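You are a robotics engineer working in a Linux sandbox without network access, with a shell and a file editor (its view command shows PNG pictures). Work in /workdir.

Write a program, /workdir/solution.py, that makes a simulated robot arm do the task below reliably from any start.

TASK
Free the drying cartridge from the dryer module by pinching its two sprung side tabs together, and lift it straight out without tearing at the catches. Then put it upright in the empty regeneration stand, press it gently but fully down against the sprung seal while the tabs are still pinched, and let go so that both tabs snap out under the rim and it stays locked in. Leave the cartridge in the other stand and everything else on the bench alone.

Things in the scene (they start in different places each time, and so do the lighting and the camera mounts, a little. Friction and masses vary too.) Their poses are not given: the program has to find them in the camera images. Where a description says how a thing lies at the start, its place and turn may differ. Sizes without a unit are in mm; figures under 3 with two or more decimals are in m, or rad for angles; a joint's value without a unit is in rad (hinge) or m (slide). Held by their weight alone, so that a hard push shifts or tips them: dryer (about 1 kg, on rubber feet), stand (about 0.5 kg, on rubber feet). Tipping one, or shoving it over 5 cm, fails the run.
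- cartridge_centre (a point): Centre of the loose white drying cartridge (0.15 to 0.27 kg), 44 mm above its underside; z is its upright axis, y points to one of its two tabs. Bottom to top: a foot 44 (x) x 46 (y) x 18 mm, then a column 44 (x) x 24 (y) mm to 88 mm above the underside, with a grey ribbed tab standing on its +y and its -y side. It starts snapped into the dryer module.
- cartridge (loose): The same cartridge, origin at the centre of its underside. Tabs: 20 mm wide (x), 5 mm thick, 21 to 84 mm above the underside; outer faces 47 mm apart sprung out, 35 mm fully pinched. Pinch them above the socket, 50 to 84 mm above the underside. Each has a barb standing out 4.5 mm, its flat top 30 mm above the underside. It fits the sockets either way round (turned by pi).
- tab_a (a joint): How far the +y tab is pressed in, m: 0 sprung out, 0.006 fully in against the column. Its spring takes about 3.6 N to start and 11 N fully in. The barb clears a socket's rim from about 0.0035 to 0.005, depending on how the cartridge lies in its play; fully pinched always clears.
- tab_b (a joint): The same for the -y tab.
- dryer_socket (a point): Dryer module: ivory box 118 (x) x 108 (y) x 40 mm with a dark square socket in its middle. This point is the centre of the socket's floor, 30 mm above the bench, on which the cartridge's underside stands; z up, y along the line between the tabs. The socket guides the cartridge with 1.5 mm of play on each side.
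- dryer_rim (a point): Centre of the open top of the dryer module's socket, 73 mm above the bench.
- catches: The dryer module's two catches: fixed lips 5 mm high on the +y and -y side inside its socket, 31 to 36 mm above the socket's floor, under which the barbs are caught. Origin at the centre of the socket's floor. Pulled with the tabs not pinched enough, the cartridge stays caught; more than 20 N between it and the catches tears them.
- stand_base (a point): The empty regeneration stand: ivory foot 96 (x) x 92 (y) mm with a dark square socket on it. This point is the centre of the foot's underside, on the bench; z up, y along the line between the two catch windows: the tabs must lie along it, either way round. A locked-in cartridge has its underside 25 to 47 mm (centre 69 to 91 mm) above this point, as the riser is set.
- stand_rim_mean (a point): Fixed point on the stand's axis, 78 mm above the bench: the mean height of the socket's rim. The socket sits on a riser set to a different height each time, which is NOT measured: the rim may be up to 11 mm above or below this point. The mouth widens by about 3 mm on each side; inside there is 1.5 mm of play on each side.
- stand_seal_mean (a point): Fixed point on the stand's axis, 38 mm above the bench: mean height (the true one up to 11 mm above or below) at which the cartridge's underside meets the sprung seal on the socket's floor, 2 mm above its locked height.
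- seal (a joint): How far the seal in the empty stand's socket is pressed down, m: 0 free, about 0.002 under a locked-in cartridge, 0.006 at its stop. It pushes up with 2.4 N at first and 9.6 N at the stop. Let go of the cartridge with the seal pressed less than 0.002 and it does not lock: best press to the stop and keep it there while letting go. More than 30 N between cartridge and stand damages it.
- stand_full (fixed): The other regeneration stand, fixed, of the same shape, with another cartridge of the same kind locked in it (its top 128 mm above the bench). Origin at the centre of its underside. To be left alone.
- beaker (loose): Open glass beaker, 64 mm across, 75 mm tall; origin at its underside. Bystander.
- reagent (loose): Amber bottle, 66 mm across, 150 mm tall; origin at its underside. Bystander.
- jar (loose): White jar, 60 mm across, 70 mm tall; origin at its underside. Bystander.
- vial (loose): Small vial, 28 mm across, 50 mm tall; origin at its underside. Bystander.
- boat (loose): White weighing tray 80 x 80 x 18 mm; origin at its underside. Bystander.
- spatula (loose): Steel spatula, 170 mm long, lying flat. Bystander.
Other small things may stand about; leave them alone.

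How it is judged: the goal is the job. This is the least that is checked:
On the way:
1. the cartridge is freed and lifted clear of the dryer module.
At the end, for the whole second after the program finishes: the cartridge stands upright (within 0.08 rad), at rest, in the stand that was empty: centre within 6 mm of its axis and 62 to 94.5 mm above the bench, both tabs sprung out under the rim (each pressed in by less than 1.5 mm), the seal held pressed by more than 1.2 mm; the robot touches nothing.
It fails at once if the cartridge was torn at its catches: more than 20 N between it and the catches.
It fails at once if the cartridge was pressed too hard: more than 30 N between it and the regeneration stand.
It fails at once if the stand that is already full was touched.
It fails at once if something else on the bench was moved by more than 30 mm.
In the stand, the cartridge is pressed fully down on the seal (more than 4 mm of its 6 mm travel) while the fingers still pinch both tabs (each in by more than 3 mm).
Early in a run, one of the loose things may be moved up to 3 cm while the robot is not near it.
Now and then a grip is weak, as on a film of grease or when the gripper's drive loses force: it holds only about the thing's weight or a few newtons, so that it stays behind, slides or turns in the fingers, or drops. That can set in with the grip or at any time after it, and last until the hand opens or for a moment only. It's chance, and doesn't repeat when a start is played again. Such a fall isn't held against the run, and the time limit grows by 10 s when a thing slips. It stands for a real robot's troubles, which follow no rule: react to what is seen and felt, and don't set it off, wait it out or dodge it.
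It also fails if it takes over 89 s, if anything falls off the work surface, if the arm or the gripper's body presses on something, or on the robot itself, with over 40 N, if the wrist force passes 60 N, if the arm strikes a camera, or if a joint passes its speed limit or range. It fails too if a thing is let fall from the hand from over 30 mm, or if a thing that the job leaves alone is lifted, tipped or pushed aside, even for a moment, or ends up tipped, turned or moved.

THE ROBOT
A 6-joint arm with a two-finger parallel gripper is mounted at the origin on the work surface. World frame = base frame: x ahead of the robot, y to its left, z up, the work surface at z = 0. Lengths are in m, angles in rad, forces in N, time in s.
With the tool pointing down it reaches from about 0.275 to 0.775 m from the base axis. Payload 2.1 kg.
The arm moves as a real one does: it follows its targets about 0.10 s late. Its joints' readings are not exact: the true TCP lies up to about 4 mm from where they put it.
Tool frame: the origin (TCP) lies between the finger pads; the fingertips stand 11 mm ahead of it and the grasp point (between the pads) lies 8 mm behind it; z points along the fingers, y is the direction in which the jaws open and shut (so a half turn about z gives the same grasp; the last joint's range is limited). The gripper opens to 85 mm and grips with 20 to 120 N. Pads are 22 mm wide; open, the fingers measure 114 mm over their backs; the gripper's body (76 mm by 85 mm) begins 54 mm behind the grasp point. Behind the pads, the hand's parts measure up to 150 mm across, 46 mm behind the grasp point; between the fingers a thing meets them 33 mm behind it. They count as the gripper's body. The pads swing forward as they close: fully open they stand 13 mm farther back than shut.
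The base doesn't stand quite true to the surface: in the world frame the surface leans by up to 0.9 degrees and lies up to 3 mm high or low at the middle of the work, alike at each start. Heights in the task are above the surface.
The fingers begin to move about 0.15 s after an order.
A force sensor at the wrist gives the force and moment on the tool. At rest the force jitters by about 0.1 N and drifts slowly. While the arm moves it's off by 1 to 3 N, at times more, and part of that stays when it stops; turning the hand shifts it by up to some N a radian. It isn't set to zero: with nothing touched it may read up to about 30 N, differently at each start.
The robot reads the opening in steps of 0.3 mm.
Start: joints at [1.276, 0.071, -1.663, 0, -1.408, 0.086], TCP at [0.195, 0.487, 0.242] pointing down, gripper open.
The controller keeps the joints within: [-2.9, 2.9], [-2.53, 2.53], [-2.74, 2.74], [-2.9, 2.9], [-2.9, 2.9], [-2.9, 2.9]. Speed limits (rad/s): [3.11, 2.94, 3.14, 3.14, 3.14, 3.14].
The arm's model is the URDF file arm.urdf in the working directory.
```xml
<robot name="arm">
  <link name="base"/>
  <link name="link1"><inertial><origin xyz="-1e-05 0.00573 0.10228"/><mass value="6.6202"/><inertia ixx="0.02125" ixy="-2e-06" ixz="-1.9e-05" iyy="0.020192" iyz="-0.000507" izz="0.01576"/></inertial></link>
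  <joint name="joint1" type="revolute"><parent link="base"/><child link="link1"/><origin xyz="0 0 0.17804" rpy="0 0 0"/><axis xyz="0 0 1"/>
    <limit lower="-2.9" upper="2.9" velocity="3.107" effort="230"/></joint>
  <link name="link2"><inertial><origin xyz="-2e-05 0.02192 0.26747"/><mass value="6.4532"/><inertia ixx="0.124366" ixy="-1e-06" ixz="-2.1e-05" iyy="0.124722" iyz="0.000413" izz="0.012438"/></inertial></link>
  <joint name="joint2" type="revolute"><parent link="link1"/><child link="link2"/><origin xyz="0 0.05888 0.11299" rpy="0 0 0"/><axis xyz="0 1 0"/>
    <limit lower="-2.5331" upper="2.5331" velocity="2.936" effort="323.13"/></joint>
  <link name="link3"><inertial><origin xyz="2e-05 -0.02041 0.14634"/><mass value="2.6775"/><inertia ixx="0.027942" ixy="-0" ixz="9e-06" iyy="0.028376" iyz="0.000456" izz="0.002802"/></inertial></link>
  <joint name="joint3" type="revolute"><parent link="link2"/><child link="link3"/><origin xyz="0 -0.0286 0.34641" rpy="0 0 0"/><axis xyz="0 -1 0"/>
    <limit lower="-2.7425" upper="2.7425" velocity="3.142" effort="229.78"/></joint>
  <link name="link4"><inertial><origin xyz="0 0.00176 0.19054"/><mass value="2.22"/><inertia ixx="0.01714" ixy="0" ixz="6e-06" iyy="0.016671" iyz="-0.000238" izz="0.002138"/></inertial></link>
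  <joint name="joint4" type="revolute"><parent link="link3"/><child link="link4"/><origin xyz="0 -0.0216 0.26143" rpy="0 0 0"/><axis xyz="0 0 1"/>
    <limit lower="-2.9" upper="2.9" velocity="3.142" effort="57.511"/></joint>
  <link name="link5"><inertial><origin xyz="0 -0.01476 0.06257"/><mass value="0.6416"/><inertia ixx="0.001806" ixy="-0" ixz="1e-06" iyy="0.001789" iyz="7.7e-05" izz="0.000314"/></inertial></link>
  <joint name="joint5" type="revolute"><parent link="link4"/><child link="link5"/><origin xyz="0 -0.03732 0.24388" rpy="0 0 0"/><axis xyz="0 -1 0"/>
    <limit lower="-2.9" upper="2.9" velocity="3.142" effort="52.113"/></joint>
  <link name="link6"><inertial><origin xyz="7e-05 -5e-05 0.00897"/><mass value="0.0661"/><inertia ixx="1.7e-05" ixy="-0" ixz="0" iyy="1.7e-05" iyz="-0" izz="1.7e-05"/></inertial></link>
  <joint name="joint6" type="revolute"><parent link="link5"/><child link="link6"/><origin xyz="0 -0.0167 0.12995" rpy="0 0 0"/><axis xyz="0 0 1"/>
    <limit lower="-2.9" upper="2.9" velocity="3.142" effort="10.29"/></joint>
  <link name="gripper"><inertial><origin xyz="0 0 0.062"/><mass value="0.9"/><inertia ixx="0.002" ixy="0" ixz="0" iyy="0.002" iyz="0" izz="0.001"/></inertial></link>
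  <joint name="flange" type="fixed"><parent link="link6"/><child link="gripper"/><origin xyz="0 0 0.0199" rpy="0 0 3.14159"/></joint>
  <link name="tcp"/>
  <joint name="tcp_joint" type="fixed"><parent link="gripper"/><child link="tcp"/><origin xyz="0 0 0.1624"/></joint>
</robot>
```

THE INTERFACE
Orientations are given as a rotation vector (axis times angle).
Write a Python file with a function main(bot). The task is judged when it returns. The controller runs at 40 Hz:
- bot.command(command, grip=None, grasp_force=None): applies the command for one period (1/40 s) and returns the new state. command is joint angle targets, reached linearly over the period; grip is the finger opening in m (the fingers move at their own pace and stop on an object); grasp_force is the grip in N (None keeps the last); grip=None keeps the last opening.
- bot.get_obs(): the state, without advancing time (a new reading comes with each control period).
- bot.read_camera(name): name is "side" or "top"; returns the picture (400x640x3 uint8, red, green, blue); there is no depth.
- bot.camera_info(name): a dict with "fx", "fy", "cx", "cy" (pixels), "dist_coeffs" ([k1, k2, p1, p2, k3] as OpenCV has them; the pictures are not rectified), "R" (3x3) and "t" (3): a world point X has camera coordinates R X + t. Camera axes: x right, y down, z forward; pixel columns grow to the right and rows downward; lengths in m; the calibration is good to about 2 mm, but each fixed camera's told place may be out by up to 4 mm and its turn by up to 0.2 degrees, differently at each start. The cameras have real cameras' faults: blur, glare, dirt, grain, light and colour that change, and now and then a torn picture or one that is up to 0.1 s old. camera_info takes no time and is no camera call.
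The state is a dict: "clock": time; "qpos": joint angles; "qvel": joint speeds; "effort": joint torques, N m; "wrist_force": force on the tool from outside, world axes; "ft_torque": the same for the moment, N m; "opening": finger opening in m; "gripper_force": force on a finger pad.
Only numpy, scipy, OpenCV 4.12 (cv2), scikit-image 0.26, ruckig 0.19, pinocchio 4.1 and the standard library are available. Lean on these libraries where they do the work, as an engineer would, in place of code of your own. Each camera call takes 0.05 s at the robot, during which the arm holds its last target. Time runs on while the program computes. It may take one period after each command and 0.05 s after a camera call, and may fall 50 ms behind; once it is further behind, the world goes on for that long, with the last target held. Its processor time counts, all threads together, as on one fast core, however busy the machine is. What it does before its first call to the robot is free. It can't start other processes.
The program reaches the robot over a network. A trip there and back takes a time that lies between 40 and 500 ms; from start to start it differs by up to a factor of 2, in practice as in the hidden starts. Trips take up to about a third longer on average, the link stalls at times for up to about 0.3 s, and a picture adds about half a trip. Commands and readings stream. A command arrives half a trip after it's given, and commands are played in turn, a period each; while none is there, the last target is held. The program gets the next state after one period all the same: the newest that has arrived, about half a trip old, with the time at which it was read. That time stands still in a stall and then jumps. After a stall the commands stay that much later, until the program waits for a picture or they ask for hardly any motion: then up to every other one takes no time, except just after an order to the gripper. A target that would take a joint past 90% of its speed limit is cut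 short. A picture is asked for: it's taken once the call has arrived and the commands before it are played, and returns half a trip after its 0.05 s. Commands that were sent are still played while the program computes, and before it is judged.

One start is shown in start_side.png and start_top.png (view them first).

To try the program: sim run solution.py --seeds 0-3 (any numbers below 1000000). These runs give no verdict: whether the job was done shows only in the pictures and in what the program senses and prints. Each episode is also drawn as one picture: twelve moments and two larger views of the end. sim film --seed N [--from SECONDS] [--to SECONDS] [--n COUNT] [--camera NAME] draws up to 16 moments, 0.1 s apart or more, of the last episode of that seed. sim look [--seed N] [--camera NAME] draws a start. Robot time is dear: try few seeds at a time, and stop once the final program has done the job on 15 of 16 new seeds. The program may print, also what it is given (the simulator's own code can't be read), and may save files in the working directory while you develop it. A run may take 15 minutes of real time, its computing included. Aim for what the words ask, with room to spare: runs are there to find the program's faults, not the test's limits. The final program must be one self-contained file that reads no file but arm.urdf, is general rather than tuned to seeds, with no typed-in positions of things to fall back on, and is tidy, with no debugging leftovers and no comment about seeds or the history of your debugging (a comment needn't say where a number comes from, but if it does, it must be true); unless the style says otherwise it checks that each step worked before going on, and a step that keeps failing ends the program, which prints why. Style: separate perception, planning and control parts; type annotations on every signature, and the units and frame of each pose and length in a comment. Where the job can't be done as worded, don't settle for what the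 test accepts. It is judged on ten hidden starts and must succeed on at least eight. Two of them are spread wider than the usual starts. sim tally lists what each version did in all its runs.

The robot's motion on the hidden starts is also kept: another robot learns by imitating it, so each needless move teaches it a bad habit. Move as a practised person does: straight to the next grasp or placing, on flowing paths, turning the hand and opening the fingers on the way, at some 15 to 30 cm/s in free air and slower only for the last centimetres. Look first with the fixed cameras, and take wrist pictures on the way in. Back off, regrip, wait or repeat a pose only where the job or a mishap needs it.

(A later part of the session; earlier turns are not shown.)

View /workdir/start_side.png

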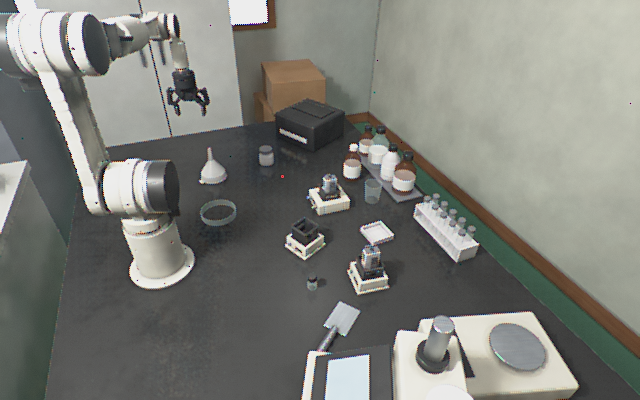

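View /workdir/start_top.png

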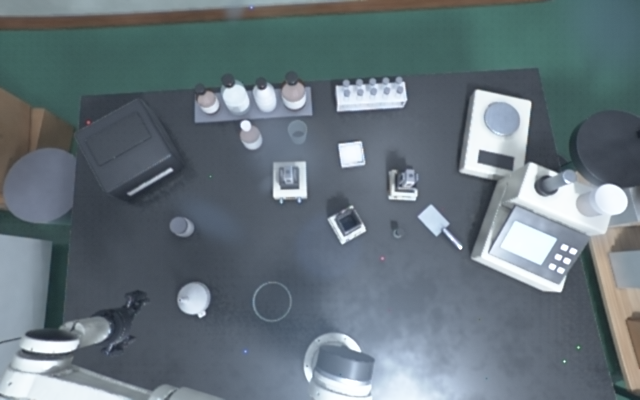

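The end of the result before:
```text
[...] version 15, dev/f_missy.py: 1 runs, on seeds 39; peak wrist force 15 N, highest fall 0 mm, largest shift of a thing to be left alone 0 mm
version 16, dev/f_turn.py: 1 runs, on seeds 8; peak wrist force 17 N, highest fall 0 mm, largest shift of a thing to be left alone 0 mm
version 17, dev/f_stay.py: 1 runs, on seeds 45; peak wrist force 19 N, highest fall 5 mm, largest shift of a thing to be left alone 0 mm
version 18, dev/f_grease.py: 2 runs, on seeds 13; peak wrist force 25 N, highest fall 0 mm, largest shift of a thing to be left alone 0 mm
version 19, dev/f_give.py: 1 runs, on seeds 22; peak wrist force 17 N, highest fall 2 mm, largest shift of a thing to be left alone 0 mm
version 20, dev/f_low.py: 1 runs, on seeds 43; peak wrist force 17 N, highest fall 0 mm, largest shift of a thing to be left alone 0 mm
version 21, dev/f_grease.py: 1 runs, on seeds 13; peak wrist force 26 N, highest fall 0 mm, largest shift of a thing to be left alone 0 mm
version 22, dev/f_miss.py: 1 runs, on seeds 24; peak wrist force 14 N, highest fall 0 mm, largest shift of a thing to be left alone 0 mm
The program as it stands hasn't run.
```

```bash
cd /workdir && sed -n 330,600p solution.py
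```

```bash
cd /workdir && sed -n 600,835p solution.py; cat dev/logged.py
```

```text
    def __init__(self, view: View, window: Window, shape: Shape) -> None:
        self.window = window
        cover = window.coverage(shape)
        self.mask = cv2.dilate((cover[..., 0] < 0.9).astype(np.uint8), np.ones((5, 5))) > 0
        visible = np.flatnonzero(cover.any((0, 1)))
        seen = band_pass(window.cut(view.grey), PICTURE_BLUR)[self.mask].astype(float)
        self.basis = band_pass(np.ascontiguousarray(cover[..., visible]), MODEL_BLUR)[self.mask].astype(float)
        pattern = shape.lighting()
        to_pattern = np.linalg.pinv(pattern[visible])
        self.tie = SHADE_TIE * (np.eye(len(visible)) - pattern[visible] @ to_pattern)
        self.weights = np.ones(len(seen))
        for _ in range(3):
            shades = self.best_shades(seen)
            self.residual = seen - self.basis @ shades
            self.noise = 1.5 * np.median(np.abs(self.residual)) + 1e-3
            self.weights = 1 / (1 + (self.residual / (2.5 * self.noise)) ** 2)
        self.shades = pattern @ to_pattern @ shades
        self.shades[visible] = shades
        misfit = self.residual @ self.residual + shades @ self.tie @ shades
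        self.quality = float(1 - misfit / (len(seen) * seen.var() + 1e-9))    # 1 is perfect

    def best_shades(self, values: Array) -> Array:
        weighted = self.basis.T * self.weights
        return np.linalg.solve(weighted @ self.basis + self.tie, weighted @ values)

    def change(self, before: Shape, after: Shape) -> Array:
        """How the compared pixels change between two shapes, beyond what brightness explains."""
        difference = self.window.draw(after, self.shades) - self.window.draw(before, self.shades)
        values = band_pass(difference, MODEL_BLUR)[self.mask].astype(float)
        return values - self.basis @ self.best_shades(values)


def quality_of(view: View, shape: Shape) -> float:
    """The share of the picture's edges around a shape that the shape explains."""
    return Comparison(view, Window(view.camera, shape, 6), shape).quality


def fit(view: View, build: Callable[[Array], Shape], start: Array, steps: Array,
        rounds: int = 6) -> tuple[Array, float]:
    """Gauss-Newton fit of build's parameters; returns them and the fit's quality.

    A step is a change that moves edges by some tenths of a pixel; 0 keeps a parameter fixed.
    """
    values = np.array(start, float)
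    probes = np.diag(steps)[np.flatnonzero(steps)]
    window = Window(view.camera, build(values), 7)
    for _ in range(rounds):
        comparison = Comparison(view, window, build(values))
        slopes = np.array([comparison.change(build(values - p), build(values + p)) / 2 for p in probes])
        weighted = slopes * comparison.weights / comparison.noise ** 2
        update = np.linalg.solve(weighted @ slopes.T + 0.05 * np.eye(len(probes)),
                                 weighted @ comparison.residual)
        values += np.clip(1.3 * update, -3, 3) @ probes
        if np.abs(update).max() < 0.12:
            break
    return values, comparison.quality


# ======================================================================================
# Perception: the scene
# ======================================================================================

GOOD_FIT = 0.35                 # least quality of a fit that is believed
CAMERA_TURN_SIGMA = 0.002       # rad
CAMERA_SHIFT_SIGMA = 0.0025     # m
PIXEL_SIGMA = {"top": 0.15, "side": 0.3}
MOVED = 0.003                   # m: a thing seen this far from its last place has been moved
RIGID = {"dryer": DRYER, "full stand": FULL_STAND, "cartridge": CARTRIDGE}


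@dataclass(frozen=True)
class Thing:
    """Something upright: the middle of its underside (m, world), its yaw (rad) and, for the
    empty stand, how far the riser is above its mean (m)."""
    kind: str
    base: Array
    yaw: float
    riser: float = 0.0

    def shape(self) -> Shape:
        own = empty_stand(self.riser) if self.kind == "empty stand" else RIGID[self.kind]
        return own.placed(self.base, turn(self.yaw))

    def changed(self, by: Sequence[float]) -> Thing:
        """The thing moved by (x, y) in m, turned by by[2] rad, its riser raised by by[3] m."""
        return Thing(self.kind, self.base + [by[0], by[1], 0], self.yaw + by[2], self.riser + by[3])

    def distance(self, other: Thing) -> float:
        """Level distance (m)."""
        return float(np.linalg.norm((self.base - other.base)[:2]))


@dataclass
class Scene:
    """The cameras, corrected to agree with each other, and the things as they see them."""
    cameras: dict[str, Camera]
    dryer: Thing
    stand: Thing
    full_stand: Thing
    first_top: View

    def dryer_floor(self) -> Array:
        """The middle of the floor of the dryer's socket (m, world)."""
        return self.dryer.base + DRYER_FLOOR * UP

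    def stand_rim(self) -> Array:
        """The middle of the empty stand's rim (m, world)."""
        return self.stand.base + (STAND_RIM + self.stand.riser) * UP

    def stand_seal(self) -> Array:
        """The middle of the empty stand's seal when it is free (m, world)."""
        return self.stand.base + (STAND_SEAL + self.stand.riser) * UP


def refine(view: View, thing: Thing, reach: int, with_riser: bool = False) -> tuple[Thing, float]:
    """The thing as one view shows it within reach px of where it is expected, and the quality."""
    if reach:
        thing = replace(thing, base=thing.base + search(view, thing.shape(), reach)[1])
    steps = np.array([MM, MM, 0.02, 2 * MM * with_riser])
    change, quality = fit(view, lambda by: thing.changed(by).shape(), np.zeros(4), steps)
    return thing.changed(change), quality


def candidates(top: View, kind: str, yaws: Array, count: int) -> list[tuple[float, Thing]]:
    """The best few places for a kind of thing within the arm's reach, with their scores."""
    found = []
    for x, y, yaw in itertools.product((0.35, 0.51, 0.67), np.arange(-0.4, 0.41, 0.16), yaws):
        guess = Thing(kind, np.array([x, y, 0.0]), yaw)
        score, move = search(top, guess.shape(), 31)
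        found.append((score, replace(guess, base=guess.base + move)))
    best: list[tuple[float, Thing]] = []
    for score, thing in sorted(found, key=lambda pair: -pair[0]):
        if len(best) < count and all(thing.distance(other) > 0.04 for _, other in best):
            best.append((score, thing))
    return best


def detect(top: View) -> list[Thing]:
    """Rough poses of the dryer, the empty and the full stand: the best choice with no overlap."""
    yaws = np.radians(np.arange(-36, 45, 18))       # they look much alike every quarter turn
    options = [candidates(top, kind, yaws, 4) for kind in ("dryer", "empty stand", "full stand")]
    choices = [choice for choice in itertools.product(*options)
               if all(a.distance(b) > 0.09 for (_, a), (_, b) in itertools.combinations(choice, 2))]
    best = max(choices, key=lambda choice: sum(score for score, _ in choice), default=())
    return [thing for _, thing in best]


def measure(views: dict[str, View], rough: Thing) -> dict[str, tuple[Thing, float]]:
    """A thing's pose and fit quality in each view, its quarter turn and riser settled."""
    top, side = views["top"], views["side"]
    above, _ = refine(top, rough, 0)
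    aside = replace(refine(side, above, 9)[0], yaw=above.yaw)

    def misfit(angle: float, riser: float) -> float:
        facing_robot = 0.2 * np.cos(above.yaw + angle)      # only decides a near tie
        return sum(np.log(1 - quality_of(view, thing.changed((0, 0, angle, riser)).shape()))
                   for view, thing in ((top, above), (side, aside))) - facing_robot

    risers = np.linspace(-RISER_RANGE, RISER_RANGE, 9) if rough.kind == "empty stand" else [0.0]
    best = (0, 0, *min(itertools.product(np.arange(-1, 3) * np.pi / 2, risers), key=lambda p: misfit(*p)))
    from_side = refine(side, aside.changed(best), 0, with_riser=rough.kind == "empty stand")
    from_top = refine(top, replace(above.changed(best), riser=from_side[0].riser), 0)
    return {"top": from_top, "side": from_side}


def adjust(cameras: dict[str, Camera], seen: list[dict[str, tuple[Thing, float]]]
           ) -> tuple[dict[str, Camera], list[Thing], float]:
    """The likeliest cameras and things given both views, and the chi-square that is left."""
    names, eye_level = list(cameras), 0.04 * UP
    pixels = {n: cameras[n].project(np.array([s[n][0].base for s in seen]) + eye_level) for n in names}
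    trust = {n: np.array([[1.0 if s[n][1] > GOOD_FIT else 0.02] for s in seen]) for n in names}
    rough = np.array([s["top"][0].base[:2] for s in seen])
    sigmas = np.r_[np.tile(np.repeat([CAMERA_TURN_SIGMA, CAMERA_SHIFT_SIGMA], 3), 2), 0.003, 0.01, 0.01]

    def unpack(x: Array) -> tuple[dict[str, Camera], Array]:
        errors, places = x[:15] * sigmas, rough + x[15:].reshape(-1, 2) * MM
        bench = errors[12] + (places - rough.mean(0)) @ errors[13:]     # a height and two slopes
        return ({n: cameras[n].corrected(errors[6 * k:6 * k + 6]) for k, n in enumerate(names)},
                np.c_[places, bench])

    def residuals(x: Array) -> Array:
        true, bases = unpack(x)
        return np.concatenate([x[:15]] + [
            ((true[n].project(bases + eye_level) - pixels[n]) * trust[n] / PIXEL_SIGMA[n]).ravel()
            for n in names])

    result = least_squares(residuals, np.zeros(15 + rough.size), method="lm", ftol=1e-4)
    true, bases = unpack(result.x)
    return true, [replace(s["top"][0], base=base) for s, base in zip(seen, bases)], 2 * result.cost


def survey(views: dict[str, View]) -> Scene | None:
    """The scene in a picture from each camera, or None if they are unclear or disagree."""
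    seen = [measure(views, rough) for rough in detect(views["top"])]
    if not seen or any(quality < GOOD_FIT for s in seen[:2] for _, quality in s.values()):
        return None
    cameras, things, chi_square = adjust({name: view.camera for name, view in views.items()}, seen)
    if chi_square > 60:
        return None
    return Scene(cameras, *things, replace(views["top"], camera=cameras["top"]))


def follow(view: View, thing: Thing) -> Thing | None:
    """The thing where it stands now, or None if the picture does not show it."""
    now, quality = refine(view, thing, 15)
    if quality < GOOD_FIT:
        return None
    return now if now.distance(thing) > MOVED else thing


def see_held(side: View, stand: Thing, underside: Array, yaw: float) -> tuple[Array, float] | None:
    """How far the held cartridge is from where it should be (m, world), and its pitch (rad).

    The camera does not see depth: being low in the picture is put down to a slide in the
    fingers. A turn or a long slide is believed only if it fits clearly better than none.
    """
    sight = (underside - side.camera.centre) / np.linalg.norm(underside - side.camera.centre)
    across = np.cross(sight, UP) / np.linalg.norm(np.cross(sight, UP))
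    axes = np.array([across, UP])
    facing = nearest_half_turn(yaw, np.arctan2(-sight[0], sight[1]))
    backdrop = stand.shape()

    def build(x: Array) -> Shape:
        cartridge = PINCHED.placed(underside + x[:2] @ axes, turn(facing, x[2]))
        finger = NEAR_FINGER.placed(underside + GRIP_HEIGHT * UP + x[3:] @ axes, turn(facing))
        return backdrop.behind(cartridge).behind(finger)

    x, quality = fit(side, build, np.zeros(5), np.array([MM, MM, 0, MM, MM]))
    slipped = max((fit(side, build, np.array([0, -slide, 0, 0, 0]), np.array([MM, MM, 0.02, MM, MM]))
                   for slide in (0, 0.009, 0.018)), key=lambda result: result[1])
    if 1 - slipped[1] < 0.88 * (1 - quality):
        x, quality = slipped
    aside, up, pitch = x[:3]
    if quality < GOOD_FIT or abs(aside) > 0.015:
        return None
    trust_up = 1.0 if up < -0.003 else 0.3      # a small rise or fall is mostly the fit's scatter
    return aside * across + trust_up * up * UP, pitch * np.cos(facing - yaw)


def is_filled(top: View, rim: Array) -> bool:
    """Whether the socket with its rim's middle at a place (m, world) is not a dark hole."""
    around = cv2.getRectSubPix(top.grey, (31, 31), top.camera.project(rim).tolist())
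    dark, bright = np.percentile(around, (2, 98))
    return bool(np.mean(around[12:19, 12:19]) > dark + 0.35 * (bright - dark))


def find_cartridge(views: dict[str, View], scene: Scene) -> tuple[str, Thing] | None:
    """Where a lost cartridge stands upright: in the "dryer", in the "stand" or on the "bench"."""
    top, side = views["top"], views["side"]
    for _, rough in candidates(top, "cartridge", np.radians(np.arange(-80, 90, 20)), 10):
        if min(rough.distance(t) for t in (scene.dryer, scene.stand, scene.full_stand)) > 0.07:
            thing, quality = refine(top, rough, 2)
            is_new = quality_of(scene.first_top, thing.shape()) < quality - 0.2
            aside, side_quality = refine(side, thing, 2)
            if is_new and quality > 0.6 and side_quality > GOOD_FIT and aside.distance(thing) < 0.008:
                return "bench", thing
    if is_filled(top, scene.stand_rim()):
        return "stand", Thing("cartridge", scene.stand_seal(), scene.stand.yaw)
    if is_filled(top, scene.dryer.base + DRYER_RIM * UP):
        return "dryer", Thing("cartridge", scene.dryer_floor(), scene.dryer.yaw)
    return None


# ======================================================================================
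# Planning
# ======================================================================================
# A hand pose is (x, y, z, yaw, pitch): the TCP in m, world, and the turn of the hand from
# pointing straight down, in rad. The jaws move along the y axis of turn(yaw, pitch).

PERIOD = 1 / 40             # s
FREE_SPEED = 0.28           # m/s
```

```text
FREE_SPEED = 0.28           # m/s
ACCELERATION = 0.9          # m/s^2
JERK = 5.0                  # m/s^3
TURN_ARM = 0.2              # m: a turn is paced like a move of a point this far from the axis
CARRY_HEIGHT = 0.165        # m, of the cartridge's underside above the bench
ABOVE_CARTRIDGE = 0.05      # m, of the open hand above its gripping place, clear of the top
ABOVE_RIM = 0.028           # m, of the cartridge's underside above the stand's rim
POINTING_DOWN = np.diag([-1.0, 1.0, -1.0])


class Kinematics:
    """Joint angles (rad) to hand poses and back."""

    def __init__(self) -> None:
        self.model = pin.buildModelFromUrdf("arm.urdf")
        self.data = self.model.createData()
        self.tcp = self.model.getFrameId("tcp")

    def frame(self, joints: Array) -> pin.SE3:
        pin.framesForwardKinematics(self.model, self.data, joints)
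        return self.data.oMf[self.tcp].copy()

    def pose(self, joints: Array) -> Array:
        frame = self.frame(joints)
        yaw, pitch, _ = Rotation.from_matrix(frame.rotation @ POINTING_DOWN).as_euler("ZYX")
        return np.r_[frame.translation, yaw, pitch]

    def joints(self, pose: Array, near: Array) -> Array:
        """The joint angles for a hand pose, found from nearby ones."""
        rotation, joints = turn(pose[3], pose[4]) @ POINTING_DOWN, near
        for _ in range(10):
            frame = self.frame(joints)
            error = np.r_[pose[:3] - frame.translation, pin.log3(rotation @ frame.rotation.T)]
            if np.linalg.norm(error) < 1e-6:
                break
            jacobian = pin.computeFrameJacobian(self.model, self.data, joints, self.tcp,
                                                pin.LOCAL_WORLD_ALIGNED)
            joints = joints + np.linalg.solve(jacobian, error)
        if np.abs(joints - near).max() > 0.065 or np.any(np.abs(joints) > self.model.upperPositionLimit):
            raise Failure("the arm cannot reach where it has to go")
        return joints


def hand_yaw(tabs_yaw: float, place: Array, now: float) -> float:
    """The hand yaw (rad) across the tabs that needs least turning and keeps the wrist in range."""
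    mid_range = np.arctan2(place[1], place[0]) - np.pi
    return nearest_half_turn(tabs_yaw, np.clip(now, mid_range - 0.9, mid_range + 0.9))


def gripping(underside: Array, yaw: float, now: float) -> Array:
    """The hand pose on the tabs of a cartridge (its underside in m, world; yaws in rad)."""
    return np.r_[underside + GRIP_HEIGHT * UP, hand_yaw(yaw, underside, now), 0.0]


def raised(pose: Array, height: float) -> Array:
    """The hand pose higher by height (m)."""
    return pose + [0, 0, height, 0, 0]


def stroke(change: Array) -> Array:
    """A straight jerk-limited move by a pose change: the part done after each period, (n, 5)."""
    length = max(np.linalg.norm(change[:3]), TURN_ARM * np.abs(change[3:]).max(), 1e-5)
    request, path = ruckig.InputParameter(1), ruckig.Trajectory(1)
    request.current_position, request.target_position = [0.0], [length]
    request.max_velocity, request.max_acceleration, request.max_jerk = [FREE_SPEED], [ACCELERATION], [JERK]
    ruckig.Ruckig(1).calculate(request, path)
    times = np.minimum(np.arange(1, path.duration / PERIOD + 1) * PERIOD, path.duration)
    return np.outer([path.at_time(t)[0][0] / length for t in times], change)


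def upward(height: float) -> Array:
    """A vertical stroke (m)."""
    return stroke(np.array([0, 0, height, 0, 0]))


def overlay(*parts: tuple[int, Array]) -> Array:
    """The sum of strokes, each begun after its number of periods."""
    count = max(begin + len(part) for begin, part in parts)
    return sum(np.pad(np.vstack([np.zeros((1, 5)), part]), ((begin, count - begin - len(part)), (0, 0)),
                      "edge")[1:] for begin, part in parts)


def straight(start: Array, goal: Array) -> Array:
    """Hand poses along the line from start to goal."""
    return start + stroke(goal - start)


def arch(start: Array, goal: Array, top: float, plumb: float) -> Array:
    """Hand poses from start up to the height top (m), across and down to goal, in one flow.

    The hand rises by plumb (m) before it begins to move sideways and to turn.
    """
    top = max(top, start[2], goal[2])
    rise, fall = upward(top - start[2]), upward(goal[2] - top)
    across = stroke((goal - start) * [1, 1, 0, 1, 1])
    begin = int(np.sum(rise[:, 2] < plumb))
    return start + overlay((0, rise), (begin, across), (max(begin + len(across) + 4 - len(fall), 0), fall))


def pad_lag(opening: float) -> float:
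    """How far (m) the pads stand back from their shut place at an opening (m)."""
    link, shut = 0.057, -0.103      # the fingers' link length (m) and the sine of its shut angle
    return link * (np.sqrt(1 - shut ** 2) - np.sqrt(1 - (shut + opening / 2 / link) ** 2))


# ======================================================================================
# Control
# ======================================================================================

GRIP_FORCE = 30.0           # N
OPEN = 0.078                # m, opening on the way to the cartridge
SQUEEZE = 0.027             # m, opening ordered for the pinch
PAD_TOUCH = 0.15            # N: a pad force above this is a touch
FIRM_PAD_FORCE = 15.0       # N: above the tab springs' force, so both tabs are at their stops
ARM_STIFFNESS = 11e3        # N/m, of the joint servos as felt vertically at the hand
PRESS_FORCE = 12.0          # N: more than the seal's spring gives, so it is at its stop
MOST_PUSH = 19.0            # N, friction included
MOUTH = (-0.003, 0.009)     # m below the rim as seen: where the cartridge may meet the mouth
MOUTH_LEAD = 0.0024         # m: a target this far beyond the hand cannot press with 30 N
STOP_DEPTH = STAND_RIM - STAND_SEAL + SEAL_TRAVEL   # m below the rim
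SEAL_ZONE = STOP_DEPTH - 0.018                      # m below the rim: deeper, a load is the seal's
HELD_BY_SOCKET = 0.016                              # m below the rim: deeper, it may be let go
SENSOR_TO_TCP = 0.1624      # m


class Robot:
    """The arm as a stream of hand poses, with its latest readings."""

    def __init__(self, bot: Any, kinematics: Kinematics) -> None:
        self.bot, self.kinematics = bot, kinematics
        self.state = bot.get_obs()
        self.joints = np.array(self.state["qpos"])
        self.pose = kinematics.pose(self.joints)        # the hand pose last ordered
        self.grip = float(self.state["opening"])        # the opening last ordered, m
        self.last_touch: Array | None = None            # the TCP when the pads last felt something

    @property
    def position(self) -> Array:
        """The TCP (m, world) when the readings were taken."""
        return self.kinematics.frame(np.array(self.state["qpos"])).translation

    @property
    def wrench(self) -> Array:
        """Force (N) and moment (N m) on the tool, world axes, with the sensor's offset."""
        return np.r_[self.state["wrist_force"], self.state["ft_torque"]]

    @property
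    def opening(self) -> float:
        return float(self.state["opening"])

    @property
    def pad_force(self) -> float:
        return float(self.state["gripper_force"])

    def step(self, pose: Array | None = None, grip: float | None = None) -> None:
        """Order a hand pose and an opening (m) for one period; None keeps the last."""
        if pose is not None:
            self.joints, self.pose = self.kinematics.joints(pose, self.joints), np.array(pose)
        if grip is not None:
            self.grip = grip
        self.state = self.bot.command(self.joints, grip, GRIP_FORCE)
        if self.pad_force > PAD_TOUCH:
            self.last_touch = self.position

    def run(self, poses: Array, check: Callable[[], None] | None = None) -> None:
        """Follow the poses. If check raises a Mishap, brake along them and pass it on."""
        for k, pose in enumerate(poses):
            self.step(pose)
            try:
                if check:
                    check()
            except Mishap:
                for index in k + np.cumsum(np.linspace(0.9, 0.1, 9)):
                    self.step(np.array([np.interp(index, np.arange(len(poses)), c) for c in poses.T]))
                raise

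    def hold(self, seconds: float, grip: float | None = None) -> None:
        for _ in range(round(seconds / PERIOD)):
            self.step(grip=grip)

    def wait_for(self, done: Callable[[], bool], seconds: float) -> bool:
        """Hold still until done, but no longer than so many seconds."""
        for _ in range(round(seconds / PERIOD)):
            if done():
                return True
            self.step()
        return done()

    def look(self, name: str, camera: Camera) -> View:
        picture = self.bot.read_camera(name)
        self.state = self.bot.get_obs()
        return View.of(camera, picture)


def is_pinched(robot: Robot) -> bool:
    """Whether the fingers hold both tabs fully in (the pads give by some mm)."""
    return robot.pad_force > FIRM_PAD_FORCE and robot.opening < TABS_IN


def check_held(robot: Robot) -> None:
    if robot.pad_force < PAD_TOUCH and robot.opening < SQUEEZE + 0.002:
        raise Mishap("the cartridge slipped out of the fingers")


def touch_tabs(robot: Robot, goal: Array) -> tuple[float, Array]:
    """Lower the open hand to goal, around the cartridge, and close it until a pad meets a tab.

    Returns how far the cartridge is from the hand's middle along the jaws (m), and the wrench
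    read just before the touch.
    """
    descent, before = straight(robot.pose, goal), robot.wrench
    untouched, robot.last_touch = deque([before], maxlen=4), None
    for k in range(len(descent) + round(3 / PERIOD)):
        pose, grip = descent[min(k, len(descent) - 1)], robot.grip
        if abs(pose[2] - goal[2]) < 0.01:       # the fingertips are beside the tabs
            grip -= (0.06 if grip > 0.064 else 0.028) * PERIOD
        robot.step(pose, max(grip, min(TABS_OUT, robot.opening) - 0.002, SQUEEZE))
        if robot.wrench[2] - before[2] > 20:
            raise Mishap("the hand landed on something")
        if robot.pad_force < PAD_TOUCH:
            untouched.append(robot.wrench)
        elif k >= len(descent):
            zero = np.mean(untouched, 0)
            moment = (robot.wrench - zero)[3:] @ turn(goal[3])[:, 0]
            return np.sign(moment) * max(robot.opening - TABS_OUT, 0) / 2, zero
    raise Mishap("the fingers closed on nothing")


def squeeze(robot: Robot, sideways: float) -> None:
    """Centre the hand on the tabs (a move of sideways, m, along the jaws) and press them in.

    The hand rises as the pads swing forward, so that they do not ram the cartridge down.
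    """
    robot.run(robot.pose + stroke(np.r_[sideways * turn(robot.pose[3])[:, 1], 0, 0]))
    start, first = robot.pose, robot.grip
    for grip in np.linspace(first, SQUEEZE, 15)[1:]:
import sys,pickle,types,time; import numpy as np
S=types.ModuleType('S'); sys.modules['S']=S; exec(compile(open('/workdir/solution.py').read(),'solution.py','exec'),S.__dict__)
np.set_printoptions(suppress=True,precision=4,linewidth=200)
class Proxy:
    def __init__(s,bot): s.b=bot; s.L=dict(log=[],pics=[],info={c:bot.camera_info(c) for c in('top','side')}); s.r=None
    def tag(s):
        f=sys._getframe(2)
        if s.r is None or 'kinematics' in dir(f.f_locals.get('self')): s.r=f.f_locals.get('self')
        while f.f_code.co_qualname.startswith('Robot.'): f=f.f_back
        return 'press_home' if f.f_code.co_qualname.startswith('Insertion') else f.f_code.co_name
    def camera_info(s,c): return s.b.camera_info(c)
    def get_obs(s): return s.b.get_obs()
    def read_camera(s,c):
        im=s.b.read_camera(c); t=s.tag(); s.L['pics'].append((t,c,im,s.r.pose.copy(),s.b.get_obs())); return im
    def command(s,q,grip=None,grasp_force=None):
        t=s.tag(); grip=inject(s,t,grip); o=s.b.command(q,grip,grasp_force)
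        if FAULT=='grease' and st['on'] and not st['done']: o=dict(o,opening=.0304,gripper_force=30.)
        s.L['log'].append(dict(o,tag=t,cmd=s.r.pose.copy(),g=s.r.grip,tcp=s.r.kinematics.frame(o['qpos']).translation)); return o
FAULT=''
st=dict(on=False,done=False,n=0,off=np.zeros(5),z0=None)
def inject(s,t,grip):
    r=s.r
    if FAULT in('slide','turn') and t=='move_to_stand' and r.pose[2]>.2: st['off']*=.85
    if st['done']: return grip
    if st['on']:
        if grip is not None and grip>.06: st['done']=True; return grip
        st['n']+=1
        if FAULT in('stay','drop') and st['n']>10: st['done']=True; return S.SQUEEZE
        return st['g']
    if t=='move_to_stand' and st['z0'] is None: st['z0']=r.pose.copy()
    if FAULT=='stay' and t=='move_to_stand' and r.pose[2]>st['z0'][2]+.004: st.update(on=True,g=.055)
    if FAULT=='drop' and t=='move_to_stand' and np.linalg.norm((r.pose-st['z0'])[:2])>.10: st.update(on=True,g=.055)
    if FAULT in('give','grease') and t=='press_home' and r.pose[2]<.14: st.update(on=True,g=.0465)
    if FAULT=='nopinch' and t=='squeeze': st.update(on=True,g=.0465)
    return st['g'] if st['on'] else grip
sh=S.see_held
def see_held(*a):
    x=sh(*a); print('   held',x and (x[0]*1e3,x[1]))
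    if FAULT=='miss': return x[0]+[.0065,0,0],x[1]
    if FAULT=='missy': return x[0]+[0.002,-.0065,0],x[1]
    return x
S.see_held=see_held
so=S.step_off_edge
def step_off_edge(r,f): p=r.pose; so(r,f); print('   blocked',f,(r.pose-p)*1e3)
S.step_off_edge=step_off_edge
sv=S.survey
def survey(v):
    x=sv(v)
    if FAULT in('low','high'): x.stand=S.replace(x.stand,riser=x.stand.riser+(.01 if FAULT=='high' else -.01))
    if FAULT=='slide': st['off']=np.array([0,0,.012,0,0])
    if FAULT=='turn': st['off']=np.array([0,0,0,0,.13])
    return x
S.survey=survey
kj=S.Kinematics.joints
def joints(k,pose,near):
    st['k']=min(st.get('k',0)+.03,1); return kj(k,pose+st['off']*st['k'],near)
S.Kinematics.joints=joints
lg=S.let_go
def let_go(r):
    print('   press ends z %.1f t %.1f'%(r.position[2]*1e3,r.state['clock'])); lg(r)
S.let_go=let_go
mv=S.Job.move_to_stand
def move(j,c):
    if FAULT!='bench' or st['done']: return mv(j,c)
    st['done']=True; r=j.robot; sw,_=S.touch_tabs(r,S.gripping(c.base,c.yaw,r.pose[3])); S.squeeze(r,sw); S.check_pinched(r)
    r.run(S.arch(r.pose,r.pose+[.02,-.19,-.027,.7,0],j.carry_height(),.05)); r.hold(.4); r.hold(.5,.06); print('   put at',r.pose)
    raise S.Mishap('test')
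S.Job.move_to_stand=move
fc=S.find_cartridge
def find(*a): x=fc(*a); print('   found',x); return x
S.find_cartridge=find
ir=S.Insertion.run
def irun(i):
    try: ir(i)
    finally: print('   depth %.1f stroke %.1f load %.1f'%(i.depth*1e3,(i.depth-i.unloaded)*1e3,i.load))
S.Insertion.run=irun
def main(bot):
    p=Proxy(bot)
    try: S.main(p)
    finally:
        fn=f"data/r_{abs(hash(tuple(np.round(p.L['info']['top']['t'],6))))%10**8}.pkl"; pickle.dump(p.L,open(fn,'wb')); print(fn)
```

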